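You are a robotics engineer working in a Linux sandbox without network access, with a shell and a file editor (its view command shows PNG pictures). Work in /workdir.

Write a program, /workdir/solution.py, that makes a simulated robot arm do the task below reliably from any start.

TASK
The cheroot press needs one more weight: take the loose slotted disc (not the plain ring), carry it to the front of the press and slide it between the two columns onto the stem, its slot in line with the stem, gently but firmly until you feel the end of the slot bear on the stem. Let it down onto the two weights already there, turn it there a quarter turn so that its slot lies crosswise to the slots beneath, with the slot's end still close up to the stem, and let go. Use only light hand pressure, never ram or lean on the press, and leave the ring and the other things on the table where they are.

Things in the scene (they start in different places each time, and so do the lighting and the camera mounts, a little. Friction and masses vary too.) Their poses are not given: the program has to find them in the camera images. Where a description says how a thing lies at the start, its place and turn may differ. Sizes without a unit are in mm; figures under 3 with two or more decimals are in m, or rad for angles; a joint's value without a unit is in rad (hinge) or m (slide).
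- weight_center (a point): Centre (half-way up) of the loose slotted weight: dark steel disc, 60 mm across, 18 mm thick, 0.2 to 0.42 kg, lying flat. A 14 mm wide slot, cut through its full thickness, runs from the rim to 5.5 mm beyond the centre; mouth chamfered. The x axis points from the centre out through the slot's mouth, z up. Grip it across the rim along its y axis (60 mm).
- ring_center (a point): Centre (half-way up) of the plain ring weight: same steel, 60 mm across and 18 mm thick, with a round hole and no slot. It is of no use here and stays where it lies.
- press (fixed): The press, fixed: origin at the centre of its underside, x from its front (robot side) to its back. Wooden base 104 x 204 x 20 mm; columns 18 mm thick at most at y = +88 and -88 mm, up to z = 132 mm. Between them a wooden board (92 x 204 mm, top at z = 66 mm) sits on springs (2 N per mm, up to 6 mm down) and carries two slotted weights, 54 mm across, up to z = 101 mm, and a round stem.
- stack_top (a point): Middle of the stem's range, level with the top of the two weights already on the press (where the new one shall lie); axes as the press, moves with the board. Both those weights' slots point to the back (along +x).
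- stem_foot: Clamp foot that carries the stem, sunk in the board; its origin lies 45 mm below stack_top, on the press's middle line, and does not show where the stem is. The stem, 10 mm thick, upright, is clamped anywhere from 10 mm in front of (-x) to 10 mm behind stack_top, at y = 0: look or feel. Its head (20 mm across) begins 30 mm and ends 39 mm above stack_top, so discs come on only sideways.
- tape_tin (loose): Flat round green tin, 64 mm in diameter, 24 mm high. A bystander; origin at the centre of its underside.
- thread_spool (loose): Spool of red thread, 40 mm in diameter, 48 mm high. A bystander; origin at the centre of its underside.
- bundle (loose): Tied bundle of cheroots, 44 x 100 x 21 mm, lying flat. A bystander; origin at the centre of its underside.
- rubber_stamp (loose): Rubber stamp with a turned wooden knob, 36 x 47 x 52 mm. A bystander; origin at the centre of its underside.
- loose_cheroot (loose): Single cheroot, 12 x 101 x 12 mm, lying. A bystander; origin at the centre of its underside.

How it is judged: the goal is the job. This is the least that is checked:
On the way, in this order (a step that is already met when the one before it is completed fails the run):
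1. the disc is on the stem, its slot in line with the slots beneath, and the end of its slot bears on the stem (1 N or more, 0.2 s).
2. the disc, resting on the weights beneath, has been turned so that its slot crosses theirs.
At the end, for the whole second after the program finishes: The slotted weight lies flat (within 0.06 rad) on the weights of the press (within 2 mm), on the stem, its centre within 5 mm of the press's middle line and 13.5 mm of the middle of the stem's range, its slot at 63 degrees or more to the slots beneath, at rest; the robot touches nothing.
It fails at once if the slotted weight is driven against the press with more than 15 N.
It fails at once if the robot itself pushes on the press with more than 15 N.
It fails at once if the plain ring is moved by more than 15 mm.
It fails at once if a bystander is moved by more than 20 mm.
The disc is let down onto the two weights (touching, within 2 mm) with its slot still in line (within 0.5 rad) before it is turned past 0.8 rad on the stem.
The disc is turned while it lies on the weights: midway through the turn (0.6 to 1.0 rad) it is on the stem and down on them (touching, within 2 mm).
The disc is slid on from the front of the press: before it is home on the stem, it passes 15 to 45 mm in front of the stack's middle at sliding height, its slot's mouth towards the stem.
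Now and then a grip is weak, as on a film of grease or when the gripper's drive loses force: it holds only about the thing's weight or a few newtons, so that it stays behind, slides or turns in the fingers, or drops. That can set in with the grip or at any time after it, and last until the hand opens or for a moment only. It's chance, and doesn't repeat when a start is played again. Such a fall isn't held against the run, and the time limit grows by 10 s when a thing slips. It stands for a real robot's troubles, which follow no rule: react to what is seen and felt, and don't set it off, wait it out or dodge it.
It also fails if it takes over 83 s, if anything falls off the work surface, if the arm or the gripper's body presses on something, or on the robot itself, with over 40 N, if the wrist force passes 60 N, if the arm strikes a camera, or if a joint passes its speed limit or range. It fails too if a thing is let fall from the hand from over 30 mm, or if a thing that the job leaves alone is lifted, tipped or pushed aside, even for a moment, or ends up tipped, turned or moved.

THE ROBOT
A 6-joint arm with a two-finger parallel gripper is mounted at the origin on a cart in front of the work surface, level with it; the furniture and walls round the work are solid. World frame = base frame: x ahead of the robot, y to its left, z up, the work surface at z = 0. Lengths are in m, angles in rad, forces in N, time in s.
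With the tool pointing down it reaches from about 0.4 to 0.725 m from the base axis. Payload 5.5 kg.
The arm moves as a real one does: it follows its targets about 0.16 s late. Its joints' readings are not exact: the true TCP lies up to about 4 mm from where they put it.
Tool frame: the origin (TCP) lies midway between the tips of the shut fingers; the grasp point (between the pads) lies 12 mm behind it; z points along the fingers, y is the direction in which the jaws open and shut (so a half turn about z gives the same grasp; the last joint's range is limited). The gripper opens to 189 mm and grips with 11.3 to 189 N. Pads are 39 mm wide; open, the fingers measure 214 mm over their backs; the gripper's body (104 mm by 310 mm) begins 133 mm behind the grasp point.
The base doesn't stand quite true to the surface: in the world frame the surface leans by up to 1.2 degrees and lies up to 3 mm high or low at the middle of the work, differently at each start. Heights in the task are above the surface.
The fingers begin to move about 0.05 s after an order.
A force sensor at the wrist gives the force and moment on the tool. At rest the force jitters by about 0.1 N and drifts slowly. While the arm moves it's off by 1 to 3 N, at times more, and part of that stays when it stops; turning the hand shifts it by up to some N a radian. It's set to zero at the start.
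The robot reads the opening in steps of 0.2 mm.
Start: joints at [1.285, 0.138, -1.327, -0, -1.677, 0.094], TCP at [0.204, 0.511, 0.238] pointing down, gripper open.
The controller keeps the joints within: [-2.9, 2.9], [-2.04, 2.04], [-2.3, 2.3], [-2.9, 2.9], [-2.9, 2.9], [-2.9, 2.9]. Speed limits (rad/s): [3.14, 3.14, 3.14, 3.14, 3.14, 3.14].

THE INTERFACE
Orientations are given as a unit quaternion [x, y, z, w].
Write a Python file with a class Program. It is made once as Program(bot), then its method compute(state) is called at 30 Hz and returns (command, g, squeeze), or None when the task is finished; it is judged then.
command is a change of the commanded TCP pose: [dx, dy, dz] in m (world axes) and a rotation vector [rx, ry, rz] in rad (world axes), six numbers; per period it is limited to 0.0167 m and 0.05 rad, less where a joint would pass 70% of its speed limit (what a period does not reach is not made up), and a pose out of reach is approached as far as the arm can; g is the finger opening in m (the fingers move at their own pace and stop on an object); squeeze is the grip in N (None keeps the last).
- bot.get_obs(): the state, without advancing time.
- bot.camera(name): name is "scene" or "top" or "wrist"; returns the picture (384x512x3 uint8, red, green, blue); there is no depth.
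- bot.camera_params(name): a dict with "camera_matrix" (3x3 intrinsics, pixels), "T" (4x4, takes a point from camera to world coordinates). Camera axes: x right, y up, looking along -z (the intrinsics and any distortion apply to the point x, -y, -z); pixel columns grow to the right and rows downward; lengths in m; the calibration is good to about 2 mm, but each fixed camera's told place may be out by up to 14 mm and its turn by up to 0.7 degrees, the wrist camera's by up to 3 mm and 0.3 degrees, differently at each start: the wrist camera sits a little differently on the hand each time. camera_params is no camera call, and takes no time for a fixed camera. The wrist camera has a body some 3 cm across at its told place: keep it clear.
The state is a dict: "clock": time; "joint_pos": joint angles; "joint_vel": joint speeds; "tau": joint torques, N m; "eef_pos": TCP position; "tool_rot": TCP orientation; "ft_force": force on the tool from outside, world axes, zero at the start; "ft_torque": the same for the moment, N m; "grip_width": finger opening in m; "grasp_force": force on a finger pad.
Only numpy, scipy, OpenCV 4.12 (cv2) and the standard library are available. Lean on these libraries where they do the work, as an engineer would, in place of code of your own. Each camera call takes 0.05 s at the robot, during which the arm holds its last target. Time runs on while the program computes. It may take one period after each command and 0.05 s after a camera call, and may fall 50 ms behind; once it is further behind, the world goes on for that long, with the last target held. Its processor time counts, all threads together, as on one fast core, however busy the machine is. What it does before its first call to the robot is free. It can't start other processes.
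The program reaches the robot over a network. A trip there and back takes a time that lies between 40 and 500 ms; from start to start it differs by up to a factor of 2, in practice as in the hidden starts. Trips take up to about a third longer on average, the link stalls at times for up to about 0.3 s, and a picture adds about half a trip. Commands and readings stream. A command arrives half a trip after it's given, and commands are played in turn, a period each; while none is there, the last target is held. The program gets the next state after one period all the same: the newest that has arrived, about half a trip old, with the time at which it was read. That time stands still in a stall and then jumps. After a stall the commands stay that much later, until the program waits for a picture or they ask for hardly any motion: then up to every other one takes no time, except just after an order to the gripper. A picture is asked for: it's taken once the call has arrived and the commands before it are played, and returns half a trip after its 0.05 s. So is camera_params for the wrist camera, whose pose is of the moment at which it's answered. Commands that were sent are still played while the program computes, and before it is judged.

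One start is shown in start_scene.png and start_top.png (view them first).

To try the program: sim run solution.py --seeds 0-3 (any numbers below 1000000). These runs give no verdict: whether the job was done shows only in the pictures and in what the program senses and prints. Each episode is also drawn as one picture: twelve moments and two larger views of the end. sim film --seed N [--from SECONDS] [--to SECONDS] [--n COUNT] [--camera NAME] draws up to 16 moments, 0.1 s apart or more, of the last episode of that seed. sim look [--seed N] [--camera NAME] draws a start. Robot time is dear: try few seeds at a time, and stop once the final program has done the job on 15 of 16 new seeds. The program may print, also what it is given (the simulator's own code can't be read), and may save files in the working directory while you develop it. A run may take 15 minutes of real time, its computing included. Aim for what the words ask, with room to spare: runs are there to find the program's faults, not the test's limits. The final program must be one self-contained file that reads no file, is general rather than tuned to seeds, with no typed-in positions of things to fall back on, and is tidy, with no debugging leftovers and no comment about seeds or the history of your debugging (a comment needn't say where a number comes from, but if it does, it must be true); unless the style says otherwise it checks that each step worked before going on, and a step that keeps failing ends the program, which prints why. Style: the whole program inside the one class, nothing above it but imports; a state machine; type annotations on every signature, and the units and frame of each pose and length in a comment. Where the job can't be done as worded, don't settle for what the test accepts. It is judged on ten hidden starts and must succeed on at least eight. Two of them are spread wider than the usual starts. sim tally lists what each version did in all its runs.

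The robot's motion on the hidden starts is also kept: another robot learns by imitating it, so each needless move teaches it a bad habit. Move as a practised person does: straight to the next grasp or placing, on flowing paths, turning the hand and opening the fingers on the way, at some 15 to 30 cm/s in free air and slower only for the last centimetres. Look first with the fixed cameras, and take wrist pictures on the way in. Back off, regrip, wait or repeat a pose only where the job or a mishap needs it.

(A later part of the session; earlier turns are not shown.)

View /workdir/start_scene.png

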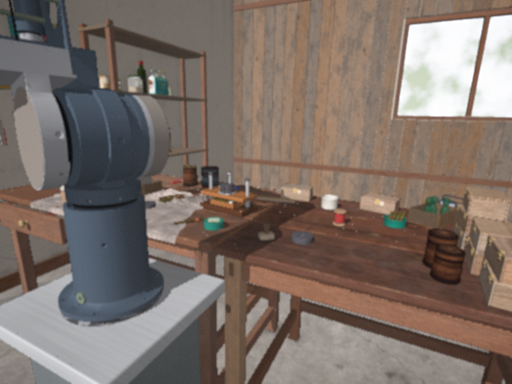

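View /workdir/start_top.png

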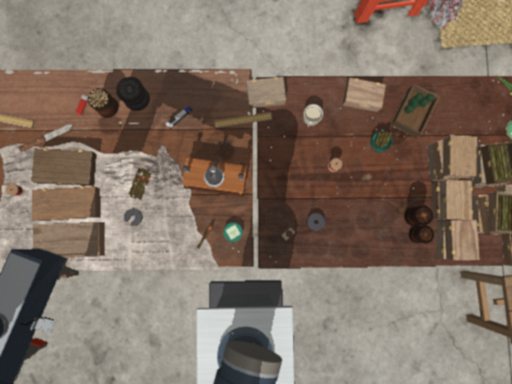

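```bash
cd /workdir; cat > an.py <<'E'
import pickle,glob,sys,numpy as np,cv2
from solution import Program
from scipy.spatial.transform import Rotation as Rot
np.set_printoptions(precision=1,suppress=True,linewidth=200)
def load(k): return pickle.load(open(sorted(glob.glob('d/r_*'))[k],'rb'))
def plot(Ds,f='p.png',tags=('_slide','_feel','_lower','_turn','_release','_retreat')):
    rows=[]
    for D in Ds:
        L=[l for l in D['log'] if l[2] in tags];t=np.array([l[0]['clock'] for l in L]);R=L[-1][6][:3,:3]
        rel=lambda p,l:((p-l[5]-[0,0,.009])@R)*1e3
        act=np.array([rel(l[0]['eef_pos']+Rot.from_quat(l[0]['tool_rot']).apply(l[7][:3,3]),l) for l in L]);cmd=np.array([rel(l[1][:3,3]+l[1][:3,:3]@l[7][:3,3],l) for l in L])
        F=np.array([l[4]@R for l in L]);im=np.full((400,1800,3),255,np.uint8);X=(t-t[0])/(t[-1]-t[0])*1780+10
        for k,(A,B) in enumerate([(act,cmd),(F,None)]):
            y0=100+200*k
            for g in range(-10,11,2):cv2.line(im,(0,y0-g*9),(1800,y0-g*9),(225,)*3 if g else (0,0,0))
            for j,c in enumerate([(0,0,255),(0,160,0),(255,0,0)]):
                for M,w in((A,2),(B,1)):
                    if M is not None:cv2.polylines(im,[np.int32(np.c_[X,y0-np.clip(M[:,j],-11,11)*9])],False,c,w)
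        for i,l in enumerate(L):
            if i==0 or l[2]!=L[i-1][2]:cv2.line(im,(int(X[i]),0),(int(X[i]),400),(0,0,0));cv2.putText(im,'%s %.1f'%(l[2],t[i]),(int(X[i]),205),0,.5,(0,0,0))
        rows.append(im)
    cv2.imwrite(f,np.vstack(rows))
def ends(Ds,f='m.png'):
    ims=[]
    for D in Ds:
        for p in D['pics']:
            if p['tag']=='_release':ims.append(cv2.resize(p['im'][175:285,195:305,::-1],(440,440),interpolation=cv2.INTER_CUBIC))
    ims+=[ims[0]*0]*(-len(ims)%4);cv2.imwrite(f,np.vstack([np.hstack(ims[i:i+4]) for i in range(0,len(ims),4)]))
if __name__=='__main__':
    Ds=[load(k) for k in range(-int(sys.argv[1]),0)];plot(Ds);ends(Ds)
    for D in Ds:
        L=D['log'];print([(l[2],round(l[0]['clock'],1)) for i,l in enumerate(L) if i==0 or l[2]!=L[i-1][2]])
E
python3 an.py 3
```

View /workdir/p.png

View /workdir/m.png

View /workdir/pics/film_6_1.png

```text
[('_approach', 0.0), ('_locate', 3.0), ('_grasp', 3.6), ('_carry', 5.4), ('_aim', 8.5), ('_slide', 9.0), ('_feel', 11.2), ('_lower', 13.5), ('_turn', 14.1), ('_release', 16.1), ('_retreat', 16.4)]
[('_approach', 0.0), ('_locate', 2.3), ('_grasp', 2.8), ('_carry', 4.4), ('_aim', 6.6), ('_slide', 7.0), ('_feel', 9.2), ('_lower', 11.7), ('_turn', 12.8), ('_release', 14.8), ('_retreat', 15.0)]
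[('_approach', 0.0), ('_locate', 4.2), ('_grasp', 4.7), ('_carry', 6.3), ('_aim', 8.0), ('_slide', 8.3), ('_feel', 10.6), ('_lower', 13.1), ('_turn', 13.7), ('_release', 15.6), ('_recover', 15.8)]
```

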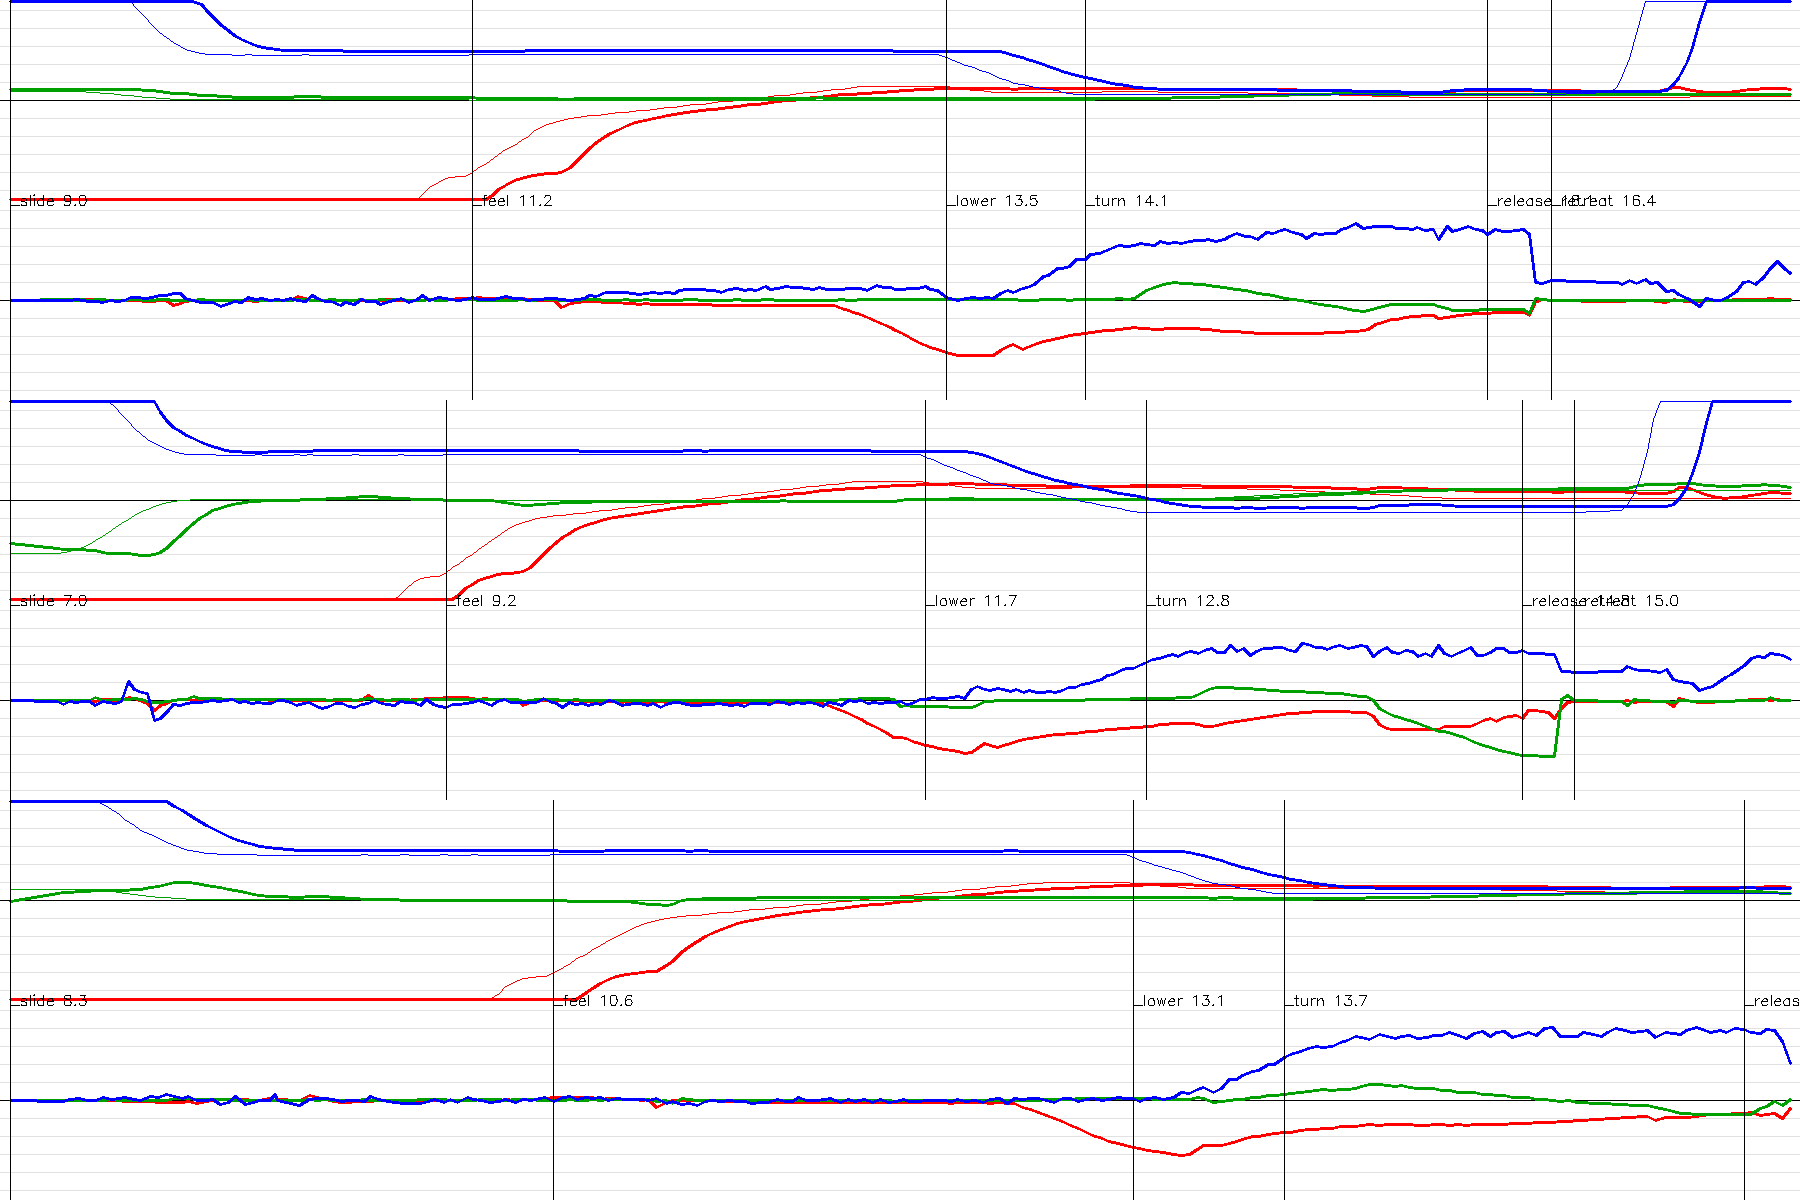

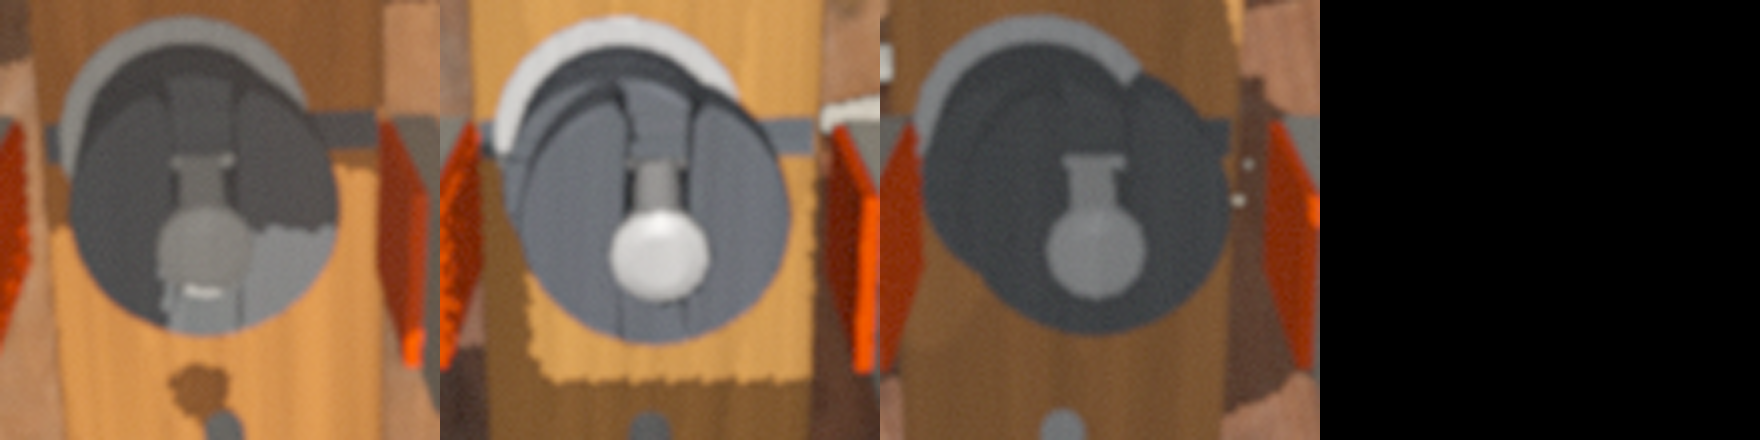

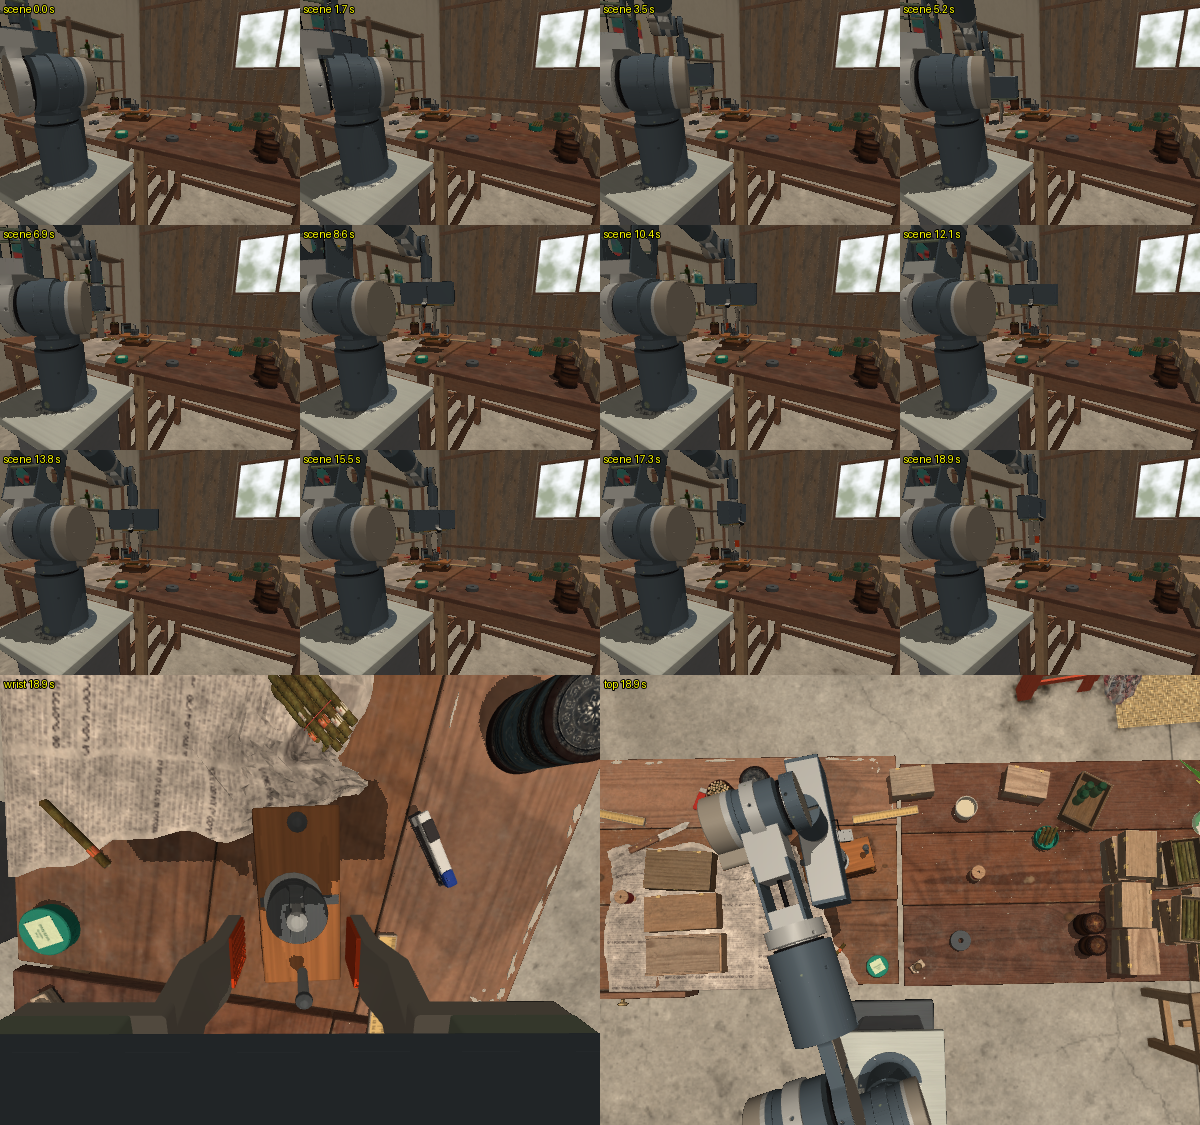

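```bash
cd /workdir; python3 - <<'E'
s=open('/workdir/solution.py').read()
def between(a,b,new):
    global s
    i=s.index(a);j=s.index(b,i);s=s[:i]+new+s[j:]
def rep(a,b):
    global s
    assert a in s,a
    s=s.replace(a,b)
rep("DISC_RADIUS = 0.0296                   # as the gripper measures it\n","DISC_RADIUS = 0.030\n")
between("    TIP_HEIGHT =","    def __init__",'''    GRIP_HEIGHT = 0.0085   # m, TCP above the disc's underside, as the wrist camera sees it
    STAND_OFF = 0.090      # m, disc in front of the stack's middle before it is slid on
    SLIDE_GAP = 0.0055     # m, disc's underside above the stack while it is slid on
    FEEL_RANGE = 0.008     # m, last part of the slide, made with the wrist alone
    END_PLAY = 0.0008      # m, left between the slot's end and the stem for the turn
    OFF_CENTRE = 0.0022    # m, the most the disc may lie off the hand's axis for the turn
    STIFFNESS = 6000.0     # N/m, of the gripped disc against the stem
    BEAR_FORCE = 2.0       # N, slot's end on the stem, at which the push is halted
    REST_FORCE = 1.5       # N, disc on the stack, at which the lowering is halted
    JAM_FORCE = 6.5        # N, sideways

''')
rep("        self.opening = float(","        self.parking = self._tcp()       # TCP pose out of the top camera's view of the work\n        self.pickup: np.ndarray | None = None  # TCP pose at which the disc was first gripped\n        self.opening = float(")
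rep("        self.held = np.eye(4) ","        self.clutter: Program.View | None = None  # tones round a dropped disc\n        self.held = np.eye(4) ")
between("    def _survey","    # ------------------------------------------------------------------ planning",'''    def _survey(self) -> Steps:
        """Find the press and the disc roughly with the top camera."""
        if self.mount is None:
            self._calibrate_wrist()
        told = self.bot.camera_params("top")
        view = self.View(self.bot.camera("top").astype(np.float32), told["camera_matrix"], told["T"])
        press = self._spot_press(view) if self.press_is_rough else self.press
        if press is not None:
            self.press = press
            ahead = np.array([0.55, 0.0, self.DISC_HALF])  # m, middle of the reachable surface
            self.candidates = self._spot_discs(view, ahead, (0.28, 0.56))[:2]
        if not self.candidates:
            self._mishap("the top camera does not show both the press and a disc")
            yield from self._pause(0.2)
            return self._survey
        return self._approach

    def _approach(self) -> Steps:
        """Swing round to above the disc, turning the hand and setting the fingers on the way."""
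        self.disc = self.candidates.pop(0)
        start, end = self.target[:3, 3], self.disc[:3, 3].copy()
        end[2] = self.CLEAR_HEIGHT if self._near_press(end, end) else self.LOOK_HEIGHT
        arc = self._arc(start, end)
        if start[2] < self.CLEAR_HEIGHT:
            way = [*arc, end]
        elif self._near_press(start, end):
            way = [*arc[1:], end]
        else:
            way = [arc[2], (arc[-1] + end) / 2, end]
        self.opening = self.LOOK_OPENING
        yield from self._glide(way, self._grasp_yaw(), 0.30)
        return self._locate

    def _locate(self) -> Steps:
        """Measure the disc with the wrist camera and make sure that it is the slotted one."""
        view = yield from self._look()
        disc = self._find_lying_disc(view)
        here = self.target[:3, 3]
        if disc is None:
            self._mishap("the wrist camera shows no slotted disc where it should lie")
            if here[2] < self.CLEAR_HEIGHT - 0.01:
                yield from self._glide([[*here[:2], self.CLEAR_HEIGHT]], self._yaw(self.target), 0.2)
                return self._locate
            return self._approach if self.candidates else self._withdraw
        if self.press_is_rough:
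            # The top camera's error is much the same for the press as for the disc.
            self.press[:2, 3] += disc[:2, 3] - self.disc[:2, 3]
            self.press[2, 3] += (disc[2, 3] - self.disc[2, 3]) / 2
            self.press_is_rough = False
        if self.pickup is not None and np.linalg.norm(disc[:2, 3] - self.pickup[:2, 3]) > 0.015:
            self.clutter = view._replace(image=self._tones(view.image))
        self.disc, self.candidates = disc, []
        yaw, above = self._grasp_yaw(), np.array([*disc[:2, 3], here[2]])
        aside = np.linalg.norm(above - here) > 0.045 or abs(self._wrap(yaw - self._yaw(self.target))) > 0.6
        if not aside and here[2] - disc[2, 3] < 0.125:
            return self._grasp
        # Too far off for a precise measurement: look again on the way in.
        end = disc[:3, 3] + [0, 0, self.LOOK_HEIGHT - self.DISC_HALF]
        if self._near_press(here, above):
            self.opening = self.GRASP_OPENING
            if aside:
                above[2] = self.CLEAR_HEIGHT
                yield from self._glide([[*here[:2], above[2]], above], yaw, 0.2)
        yield from self._glide([above, (above + end) / 2, end], yaw, 0.2, turn_in=0.6)
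        return self._locate

    def _grasp(self) -> Steps:
        """Come down round the disc and grip it across the rim."""
        tips = self._grip_point()
        rise = self.target[2, 3] - tips[2]
        unloaded = self._load()
        self.opening = self.GRASP_OPENING

        def struck() -> bool:
            return self._load()[2] - unloaded[2] > 10.0

        way = [tips + [0, 0, 0.8 * rise], tips + [0, 0, 0.4 * rise], tips]
        yield from self._glide(way, self._grasp_yaw(), 0.15, struck, turn_in=0.7)
        yield from self._settle(0.002, struck)
        if struck():
            self._mishap("the fingers met something on the way down")
            return self._recover
        if self.pickup is None:
            self.pickup = self.target.copy()
        return self._carry if (yield from self._grip()) else self._recover

    def _carry(self) -> Steps:
        """Lift the disc and take it round the near column to the front of the press."""
        ready = self._hand_for(self._point(self.press, [-self.STAND_OFF, 0, 0]), self.SLIDE_GAP + 0.002)
        way = self._way_to_front(self.target[:3, 3], ready[:3, 3])
        yield from self._glide(way[1:], self._yaw(ready), 0.25, self._lost)
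        return self._aim

    def _aim(self) -> Steps:
        """Measure the press, the stem and the disc in the hand, all in one picture."""
        yield from self._settle(0.0015, self._lost)
        view = None if self._lost() else self._wrist_view()
        if self._lost():
            self._mishap("the disc slipped out of the fingers")
            return self._recover
        hand = self._tcp()
        disc, rim, slot = self._fit_disc(view, hand @ self.held, (0.004, 0.004, 0.06, 0.1))
        if rim < 0.6 or slot < 0.45:
            self.held[2, 3] += 0.02  # m, it may hang this much lower
            self._mishap("the disc is not in the fingers as it was gripped")
            return self._put_back
        self.held = np.linalg.inv(hand) @ disc
        tilt = np.arccos(disc[2, 2])
        self._say(f"disc held at {np.round(self.held[:3, 3] * 1e3, 1)} mm in the tool frame, tilt {tilt:.3f} rad")
        if tilt > 0.11 or self.held[2, 3] > 0.006 or abs(self.held[0, 3]) > 0.007:
            self._mishap("the disc has shifted in the fingers")
            return self._put_back
        if not self._measure_press(view):
            self._mishap("the wrist camera does not show the press and its stem")
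            yield from self._glide([self.target[:3, 3] - 0.012 * self.press[:3, 0]], self._yaw(self.target), 0.1)
            return self._aim
        return self._slide

    def _slide(self) -> Steps:
        """Line the slot up with the stem and slide the disc on until it is nearly home."""
        ahead = self.press[:3, 0]
        nearly = self._hand_for(self._home() - self.FEEL_RANGE * ahead, self.SLIDE_GAP)
        end = nearly[:3, 3]
        length = (end - self.target[:3, 3]) @ ahead
        self.free_load = self._load()

        def blocked() -> bool:
            return self._lost() or self._side_force() > self.JAM_FORCE

        way = [end - share * length * ahead for share in (0.85, 0.65, 0.3)] + [end + self._lead()]
        yield from self._glide(way, self._yaw(nearly), 0.055, blocked, turn_in=0.4)
        if self._lost():
            self._mishap("the disc slipped out of the fingers")
            return self._recover
        if blocked():
            self._mishap("the disc met something on its way onto the stem")
            return self._back_out
        return self._feel

    def _feel(self) -> Steps:
        """Ease the disc forward until the end of its slot bears on the stem."""
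        ahead = self.press[:3, 0]
        creep = 0.0007 / self.reaction  # m/s, for 0.7 mm of overshoot
        self.has_borne = False
        self.free_load[2] = self._load()[2]
        drag = 0.0  # N, felt while the slot's end is still clear of the stem
        firm = 0    # periods for which it has borne
        while firm < 0.35 * self.RATE:
            ordered, reached = ((self._point(hand, self.held[:3, 3]) - self._home()) @ ahead
                                for hand in (self.target, self._tcp()))  # m, past home
            push = (self.free_load - self._load()) @ ahead
            if self._lost() or ordered > 0.005:
                self._mishap("the stem was not felt at the end of the slot")
                return self._recover if self._lost() else self._lower
            if reached < -0.002:
                drag = max(push, 0.0)
            if drag > 4.0:
                self._mishap("the disc met something on its way onto the stem")
                return self._back_out
            firm = firm + (self.stale == 0) if push > drag + self.BEAR_FORCE else 0
            speed = np.clip((-ordered - 0.001) / 0.15, creep, 0.015)
            yield self._nudge(ahead * (0.0 if firm or self.stale > 1 else speed / self.RATE))
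        self.has_borne = True
        slip = reached - push / self.STIFFNESS
        self._say(f"the slot's end bears with {push:.1f} N, {slip * 1e3:.1f} mm past its expected place")
        if slip > 0.0012:
            self.held[:3, 3] -= slip * self.target[:3, :3].T @ ahead
        return self._lower

    def _lower(self) -> Steps:
        """Let the disc down onto the stack, easing it off the stem on the way."""
        ahead = self.press[:3, 0]
        strain = (self.target[:3, 3] - self.obs["eef_pos"]) @ ahead + self._side_force() / self.STIFFNESS
        ease = max(strain, 0.0) + self.END_PLAY / 2  # m still to be drawn back
        creep = 0.001 / self.reaction                # m/s, for 1 mm of overshoot
        support = []                                 # N, net of the friction on the stem
        while True:
            gap = self._point(self.target, self.held[:3, 3])[2] - self.DISC_HALF - self.stem[2]
            support.append(self._load()[2] - self.free_load[2] - 0.3 * self._side_force())
            if np.mean(support[-3:]) > self.REST_FORCE + (2.5 if gap > 0.002 else 0.0):
                break
            if gap < -0.007:
                self._mishap("the stack was not felt beneath the disc")
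                return self._release
            down = 0.0 if self.stale > 1 else (2.5 * creep if gap > 0.0015 else creep) / self.RATE
            back = min(ease, 0.3 * down)
            ease -= back
            yield self._nudge(-back * ahead - [0, 0, down])
        self._say(f"the disc rests on the stack, let down to {gap * 1e3:.1f} mm above its expected top")
        return self._turn if self.has_borne and abs(self.held[0, 3]) < self.OFF_CENTRE else self._release

    def _turn(self) -> Steps:
        """Turn the disc on the stack, about the hand's own axis, until its slot is crosswise."""
        start = self.target.copy()
        turned = self._wrap(self._yaw(start @ self.held) - self._yaw(self.press))
        sense = np.sign(turned) if abs(turned) > 0.3 else self._turn_sense()
        angle = sense * np.pi / 2 - turned
        shares = np.r_[0.0, self._profile(abs(angle) / 1.1, 0.35)]
        period = 0.0
        while period < len(shares) - 1:
            if self._side_force() > self.JAM_FORCE + 1.5:
                self._mishap("the disc binds on the stem")
                break
            period += np.interp(self._side_force(), [3.5, 6.0], [1.0, 0.35])
            share = np.interp(period, np.arange(len(shares)), shares)
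            yield self._command(start @ self._pose(np.zeros(3), -angle * share))
        yield from self._pause(0.15)
        return self._release

    def _release(self) -> Steps:
        """Let go of the disc on the stack and see how it lies."""
        yield from self._open()
        disc = self._find_disc_on_stem(self._wrist_view())
        if disc is None:
            self._mishap("the disc is not seen on the stem")
            return self._recover
        self.disc = disc
        turned = abs(self._wrap(self._yaw(disc) - self._yaw(self.press)))
        self._say(f"the slot lies at {np.degrees(turned):.0f} deg to those beneath, "
                  f"its end {self._end_gap() * 1e3:.1f} mm from the stem")
        if self.has_borne and abs(turned - np.pi / 2) < 0.2 and self._end_gap() < 0.003:
            return self._retreat
        self._mishap("the disc is on the stem but not yet close up and crosswise")
        return self._regrip

    def _retreat(self) -> Steps:
        """Lift the open hand clear of the press."""
        yield from self._glide([self.target[:3, 3] + [0, 0, 0.07]], self._yaw(self.target), 0.2)
        yield from self._settle(0.01)
        self._say("done")
        return None

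    def _regrip(self) -> Steps:
        """Grip the disc afresh where it lies on the stack and take up the job from there."""
        yield from self._glide([self._grip_point()], self._yaw(self.disc), 0.02)
        yield from self._settle(0.0008)
        if not (yield from self._grip()):
            return self._release
        self.free_load = self._load()
        if abs(self._wrap(self._yaw(self.disc) - self._yaw(self.press))) < 0.4:
            # Still in line: raise it and run up to the stem again.
            raised = self._hand_for(self.stem - 0.004 * self.press[:3, 0], self.SLIDE_GAP)
            yield from self._glide([raised[:3, 3]], self._yaw(raised), 0.01)
            yield from self._glide([raised[:3, 3] - 0.016 * self.press[:3, 0]], self._yaw(raised), 0.025)
            yield from self._settle(0.001)
            return self._slide
        closing = max(self._end_gap() - 2 * self.END_PLAY, 0.0) * self.disc[:3, 0]
        yield from self._glide([self.target[:3, 3] + closing], self._yaw(self.target), 0.002,
                               lambda: self._side_force() > 4.0)
        return self._turn

    def _back_out(self) -> Steps:
        """Draw the disc straight back off the stem."""
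        ahead = self.press[:3, 0]
        length = (self.target[:3, 3] - self.press[:3, 3]) @ ahead + self.STAND_OFF
        yield from self._glide([self.target[:3, 3] - length * ahead], self._yaw(self.target), 0.04)
        return self._aim

    def _put_back(self) -> Steps:
        """Set the disc down where it was picked up, to grip it afresh."""
        tilt = np.arccos(min(abs(self.held[2, 2]), 1.0))
        hang = self.held[2, 3] + self.DISC_HALF - self.GRIP_HEIGHT + self.DISC_RADIUS * np.sin(tilt)  # m
        above = self.pickup[:3, 3] + [0, 0, max(hang, 0.0) + 0.003]
        way = self._way_to_front(above, self.target[:3, 3])[::-1]
        yield from self._glide(way[1:], self._yaw(self.pickup), 0.2, self._lost)
        yield from self._settle(0.0015, self._lost)
        unloaded = self._load()
        depth = self.target[2, 3] - self.pickup[2, 3]
        if not self._lost():
            yield from self._glide([self.target[:3, 3] - [0, 0, depth]], self._yaw(self.target), 0.005,
                                   lambda: self._load()[2] - unloaded[2] > 2.0)
        return self._recover

    def _recover(self) -> Steps:
        """Open the hand and bring it above the place where the disc left it."""
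        spot, here = self.obs["eef_pos"].copy(), self.target[:3, 3]
        if self.pickup is not None:
            self.disc = self._pose([*spot[:2], self.pickup[2, 3]], self._yaw(self.target))
        if not self._lost():
            yield from self._open()
        by_press = self._near_press(spot, here)
        self.opening = self.GRASP_OPENING
        spot[2] = self.CLEAR_HEIGHT if by_press else max(here[2], self.disc[2, 3] + self.LOOK_HEIGHT)
        yield from self._glide([[*here[:2], spot[2]], spot], self._yaw(self.target), 0.2)
        self.opening = self.LOOK_OPENING
        return self._locate

    def _withdraw(self) -> Steps:
        """Swing the arm out of the top camera's view of the work."""
        end = self.parking[:3, 3]
        yield from self._glide([*self._arc(self.target[:3, 3], end)[1:-1], end], self._yaw(self.parking), 0.30)
        yield from self._settle(0.02)
        return self._survey

''')
between("    def _grasp_yaw","    def _home",'''    def _grasp_yaw(self) -> float:
        """Hand yaw nearest to the slot's that joint 6 allows and that leaves the fingers room."""
        centre, slot = self.disc[:3, 3], self._yaw(self.disc)
        facing = self._facing(centre)
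        skews = np.linspace(-1.0, 1.0, 101)
        rolls = self._wrap(facing - slot - skews)
        # Ground covered by the open fingers: m, relative to the disc's centre, hand's axes.
        ground = np.array([[x, side * (self.GRASP_OPENING / 2 + y), -self.DISC_HALF / 2]
                           for x in (-0.02, -0.01, 0.0, 0.01, 0.02) for y in (0.003, 0.017) for side in (-1, 1)])
        fingers = np.array([self._point(self._pose(centre, slot + skew), ground) for skew in skews])
        cost = np.abs(skews) + 200 * np.maximum(0.006 - self._press_distance(fingers).min(axis=1), 0.0)
        if self.clutter is not None:
            hues = self._sample(self.clutter, fingers)[..., 1:]
            cost += 4 * (np.abs(hues - np.median(hues, axis=(0, 1))).sum(axis=-1) > 0.6).mean(axis=1)
        return facing - rolls[np.where(np.abs(rolls) <= self.ROLL_LIMIT, cost, np.inf).argmin()]

    def _grip_point(self) -> np.ndarray:
        """TCP position for gripping the disc where it lies; m, world frame."""
        return self._point(self.disc, [0.0, 0.0, self.GRIP_HEIGHT - self.DISC_HALF])

    def _arc(self, start: np.ndarray, end: np.ndarray) -> np.ndarray:
        """Control points round the base from above start to above end, clear of the press; m, world."""
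        ends = np.array([start, end])
        radius, bearing, height = np.linspace(*np.c_[np.hypot(ends[:, 0], ends[:, 1]),
                                                     np.arctan2(ends[:, 1], ends[:, 0]),
                                                     np.maximum(ends[:, 2], self.CLEAR_HEIGHT)], 5).T
        return np.c_[radius * np.cos(bearing), radius * np.sin(bearing), height]

    def _way_to_front(self, start: np.ndarray, front: np.ndarray) -> list[np.ndarray]:
        """Control points up from start, round the near column, to the press's front; m, world frame."""
        top = np.array([*start[:2], front[2]])
        way = [start, (start + top) / 2, top]
        x, y, _ = self._point(np.linalg.inv(self.press), start)
        if x > -0.07:
            corner = self._point(self.press, [-0.10, np.copysign(min(0.2, abs(y) + 0.04), y), 0])
            way.append(np.array([*corner[:2], front[2]]))
        return [*way, front]

    def _turn_sense(self) -> float:
        """The way round (+1 is anticlockwise from above) that keeps joint 6 nearer its middle."""
        yaw = self._yaw(self.press) + self._yaw(self.held)
        return 1.0 if self._wrap(self._facing(self.stem) - yaw) > 0 else -1.0

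    def _lead(self) -> np.ndarray:
        """Sideways shift in the slot's play (m, world axes) that the quarter turn makes into END_PLAY."""
        axis_ahead = -self.held[:2, 3] @ self.held[:2, 0]  # m, hand's axis along the disc's x
        wanted = self.SLOT_END + self.STEM_RADIUS + self.END_PLAY
        return -self._turn_sense() * np.clip(wanted - axis_ahead, -0.001, 0.001) * self.press[:3, 1]

    def _end_gap(self) -> float:
        """From the end of the lying disc's slot to the stem, m."""
        return self._point(np.linalg.inv(self.disc), self.stem)[0] - self.STEM_RADIUS - self.SLOT_END

''')
rep("    def _facing(",'''    def _near_press(self, start: np.ndarray, end: np.ndarray) -> bool:
        """Whether the open hand could touch the press on a line from start to end (m, world frame)."""
        return self._press_distance(np.linspace(start, end, 20)).min() < 0.10

    def _facing(''')
between("    def _grip(self)","    def _lost",'''    def _grip(self) -> Steps:
        """Shut the fingers on the disc, again if the grip is weak; returns whether they have it."""
        def firm() -> bool:
            width_error = abs(self.obs["grip_width"] - 2 * self.DISC_RADIUS)
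            return width_error < 0.004 and self.obs["grasp_force"] > 0.5 * self.SQUEEZE

        while True:
            self.opening = self.SHUT_OPENING
            yield from self._pause(0.7 + self.reaction, firm)
            if firm():
                self.held = np.linalg.inv(self._tcp()) @ self.disc
                self.held[1, 3] = 0.0
                return True
            self._mishap("the fingers did not get a firm grip on the disc")
            if abs(self.obs["grip_width"] - 2 * self.DISC_RADIUS) > 0.004:
                return False
            yield from self._open()

    def _open(self) -> Steps:
        """Open the fingers clear of the disc."""
        self.opening = self.GRASP_OPENING
        yield from self._pause(1.0 + self.reaction, lambda: self.obs["grip_width"] > self.GRASP_OPENING - 0.008)

''')
between("    def _find_disc(","    def _measure_press",'''    def _find_lying_disc(self, view: View) -> np.ndarray | None:
        """Exact pose of the slotted disc if it lies near where it is thought to, flat or propped up."""
        within = 0.06 if self.pickup is None else 0.18  # m
        guesses = self._spot_discs(view, self.disc[:3, 3], (within, within))[:3]
        for tilt in (0.015, 0.3):
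            for guess in guesses:
                disc, rim, slot = self._fit_disc(view, guess, (0.01, 0.012, tilt, 0.2))
                if rim > 0.65 and slot > 0.45 and self._press_distance(disc[:3, 3]) > 0:
                    return disc
        return None

    def _find_disc_on_stem(self, view: View) -> np.ndarray | None:
        """Exact pose of the disc if it lies on the stack between the open fingers.

        In shadow the slot is hard to see where steel lies beneath it, so it is taken to have
        followed the hand unless it shows clearly better at some angle short of that.
        """
        expected = self._tcp() @ self.held
        centre = [*(expected[:2, 3] + self.stem[:2]) / 2, self.stem[2] + self.DISC_HALF - 0.0015]
        spread = (0.003, 0.001, 0.015, 0.08)
        disc, rim, slot = self._fit_disc(view, self._pose(centre, self._yaw(expected)), spread)
        if slot < 0.6:
            turned = self._wrap(self._yaw(expected) - self._yaw(self.press))
            others = [self._fit_disc(view, self._pose(centre, self._yaw(self.press) + share * turned), spread)
                      for share in np.arange(0.0, 0.9, 0.14)]
            other = max(others, key=lambda fit: fit[2])
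            if other[2] > max(slot + 0.2, 0.5):
                disc, rim, slot = other
            else:
                disc = self._pose(disc[:3, 3], self._yaw(expected))
        return self._pose(disc[:3, 3], self._yaw(disc)) if rim > 0.45 else None

    def _fit_disc(self, view: View, guess: np.ndarray,
                  spread: tuple[float, float, float, float]) -> tuple[np.ndarray, float, float]:
        """Fit the disc to a view; returns its pose and the shares of its rim and slot that were seen.

        spread is the guess's uncertainty: level (m), in height (m), in tilt and in yaw (rad).
        """
        level, height, tilt, yaw = spread
        pose, found = self._fit(view, self.ANY_COLOUR, guess, self._disc_outline,
                                [level, level, height, tilt, tilt, yaw], (5, 3, 2, 1.5))
        return pose, found[:48].mean(), found[48:].mean()

''')
open('/workdir/solution.py','w').write(s)
s=open('tail.py').read()
s=s.replace("np.round(getattr(s,'dbg2',0),2)","np.round(r[1:],2),np.round(r[0][:3,3]*1e3,1)")
open('tail.py','w').write(s)
E
cat solution.py tail.py > dbg.py; sim run dbg.py --seeds 3-6;  python3 an.py 4
```

View /workdir/p.png

View /workdir/m.png

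```text
seed 3: ran (18.76 s, 0.27 s of it while the program computed)
  peaks (forces smoothed over 0.04 s; joint_speed as a share of its limit): {'wrist_N': 7.25, 'joint_speed': 0.35}
  printed:
       fit [0.94 0.95] [ 5.413e+02 -3.401e+02  4.000e-01] -0.01 0
       fit [0.98 0.9 ] [426.8  34.7 113.4] 0.26 0
      9.3 s: disc held at [ 0.2  0.  -0.6] mm in the tool frame, tilt 0.037 rad
     13.2 s: the slot's end bears with 3.7 N, 0.5 mm past its expected place
     14.1 s: the disc rests on the stack, let down to -0.4 mm above its expected top
       fit [0.77 0.45] [516.2  36.6 101.1] -0.13 [0.69 1.  ]
       fit [0.75 0.25] [516.3  36.6 101. ] -0.19 [0.69 1.  ]
       fit [0.69 0.35] [516.3  36.8 101.1] -0.26 [0.69 1.  ]
       fit [0.73 0.4 ] [516.3  36.6 101.3] -0.06 [0.69 1.  ]
       fit [0.75 0.4 ] [516.1  36.7 101.4] -0.07 [0.69 1.  ]
       fit [0.79 0.55] [516.2  36.6 100.9] -0.2 [0.69 1.  ]
       fit [0.81 0.4 ] [516.3  36.5 101. ] -0.17 [0.69 1.  ]
       fit [0.77 0.55] [516.2  36.4 100.5] -0.27 [0.69 1.  ]
     16.5 s: the slot lies at 90 deg to those beneath, its end 1.8 mm from the stem
     17.4 s: done
    /workdir/d/r_1799218660462387074.pkl reaction 0.28
seed 4: ran (28.87 s, 0.31 s of it while the program computed)
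  peaks (forces smoothed over 0.04 s; joint_speed as a share of its limit): {'wrist_N': 9.84, 'joint_speed': 0.35}
  printed:
       fit [0.92 1.  ] [ 457.4 -300.1    8.9] -0.02 0
       fit [0.98 1.  ] [473.6 -40.8 118.3] 0.08 0
     10.1 s: disc held at [ 0.3  0.1 -0.5] mm in the tool frame, tilt 0.030 rad
     13.5 s: the slot's end bears with 6.3 N, -1.9 mm past its expected place
     14.6 s: the disc rests on the stack, let down to -0.9 mm above its expected top
     16.2 s: the disc binds on the stem
       fit [0.94 0.5 ] [564.9 -62.5 106.6] 0.02 [0.86 0.91]
       fit [0.33 0.4 ] [564.8 -58.2 106.1] -0.06 [0.86 0.91]
       fit [0.38 0.2 ] [565.6 -59.4 106.8] -0.65 [0.86 0.91]
       fit [0.42 0.35] [565.9 -55.3 106.2] -0.78 [0.86 0.91]
       fit [0.44 0.2 ] [565.9 -54.8 106.3] -0.57 [0.86 0.91]
       fit [0.33 0.5 ] [564.9 -57.5 106.2] -0.56 [0.86 0.91]
       fit [0.92 0.3 ] [564.8 -62.8 105.6] -0.21 [0.86 0.91]
       fit [0.92 0.6 ] [564.9 -62.5 106.6] -0.01 [0.86 0.91]
     16.8 s: the slot lies at 82 deg to those beneath, its end 5.9 mm from the stem
     16.8 s: the disc is on the stem but not yet close up and crosswise
       fit [0.85 0.8 ] [565.9 -60.3 106.4] -0.0 [0.86 0.91]
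     21.9 s: the slot lies at 85 deg to those beneath, its end 3.4 mm from the stem
     21.9 s: the disc is on the stem but not yet close up and crosswise
       fit [0.88 0.85] [565.9 -59.9 105.9] -0.03 [0.86 0.91]
     26.6 s: the slot lies at 89 deg to those beneath, its end 3.0 mm from the stem
     27.4 s: done
    /workdir/d/r_1799218660461679693.pkl reaction 0.28
seed 5: ran (18.24 s, 0.29 s of it while the program computed)
  peaks (forces smoothed over 0.04 s; joint_speed as a share of its limit): {'wrist_N': 6.36, 'joint_speed': 0.35}
  printed:
       fit [0.98 1.  ] [ 3.648e+02 -3.155e+02  2.000e-01] 0.05 0
       fit [0.98 0.95] [526.3 115.7 112.4] 0.27 0
      9.0 s: disc held at [0.  0.  0.8] mm in the tool frame, tilt 0.063 rad
     12.6 s: the slot's end bears with 5.6 N, -0.6 mm past its expected place
     13.6 s: the disc rests on the stack, let down to -0.6 mm above its expected top
       fit [0.88 0.55] [611.6 107.1 104.8] 0.1 [0.78 1.  ]
       fit [0.75 0.35] [611.5 107.3 104.8] -0.09 [0.78 1.  ]
       fit [0.77 0.25] [611.5 107.2 104.7] -0.07 [0.78 1.  ]
       fit [0.79 0.35] [611.6 106.9 104.4] 0.07 [0.78 1.  ]
       fit [0.85 0.35] [611.6 107.  104.6] 0.07 [0.78 1.  ]
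       fit [0.9 0.6] [611.6 107.1 104.5] 0.02 [0.78 1.  ]
       fit [0.83 0.4 ] [611.6 107.4 105.4] 0.13 [0.78 1.  ]
       fit [0.85 0.65] [611.6 107.3 105.1] 0.14 [0.78 1.  ]
     15.9 s: the slot lies at 90 deg to those beneath, its end 1.6 mm from the stem
     16.9 s: done
    /workdir/d/r_1799218660461676663.pkl reaction 0.28
seed 6: ran (17.11 s, 0.16 s of it while the program computed)
  peaks (forces smoothed over 0.04 s; joint_speed as a share of its limit): {'wrist_N': 5.92, 'joint_speed': 0.54}
  printed:
       fit [1. 1.] [383.3 241.3  11.5] 0.47 0
       fit [0.92 0.75] [466.3  91.5 118.7] 0.08 0
      7.8 s: disc held at [ 0.2 -0.1  0.1] mm in the tool frame, tilt 0.035 rad
     11.5 s: the slot's end bears with 6.2 N, -1.4 mm past its expected place
     12.4 s: the disc rests on the stack, let down to -0.2 mm above its expected top
       fit [0.79 0.65] [569.3  83.8 106.8] 0.18 [0.94 0.84]
     14.8 s: the slot lies at 89 deg to those beneath, its end 1.5 mm from the stem
     15.7 s: done
    /workdir/d/r_1799218660463141544.pkl reaction 0.28
seed 3 drawn, picture: /workdir/pics/film_10_3.png
seed 4 drawn, picture: /workdir/pics/film_10_4.png
seed 5 drawn, picture: /workdir/pics/film_10_5.png
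seed 6 drawn, picture: /workdir/pics/film_10_6.png
4 run
[('_approach', 0.0), ('_locate', 4.0), ('_grasp', 4.3), ('_carry', 5.9), ('_aim', 8.4), ('_slide', 8.8), ('_feel', 10.9), ('_lower', 12.6), ('_turn', 13.6), ('_release', 15.5), ('_retreat', 15.8)]
[('_approach', 0.0), ('_locate', 4.4), ('_grasp', 5.0), ('_carry', 6.7), ('_aim', 9.4), ('_slide', 9.9), ('_feel', 12.2), ('_lower', 13.5), ('_turn', 14.6), ('_release', 16.3), ('_regrip', 16.6), ('_turn', 20.6), ('_release', 21.4), ('_regrip', 21.6), ('_turn', 25.4), ('_release', 26.1), ('_retreat', 26.3)]
[('_approach', 0.0), ('_locate', 4.5), ('_grasp', 5.0), ('_carry', 6.6), ('_aim', 8.9), ('_slide', 9.1), ('_feel', 11.2), ('_lower', 13.2), ('_turn', 14.1), ('_release', 16.1), ('_retreat', 16.3)]
[('_approach', 0.0), ('_locate', 2.4), ('_grasp', 3.0), ('_carry', 4.5), ('_aim', 7.2), ('_slide', 7.6), ('_feel', 10.0), ('_lower', 11.5), ('_turn', 12.4), ('_release', 14.3), ('_retreat', 14.6)]
```

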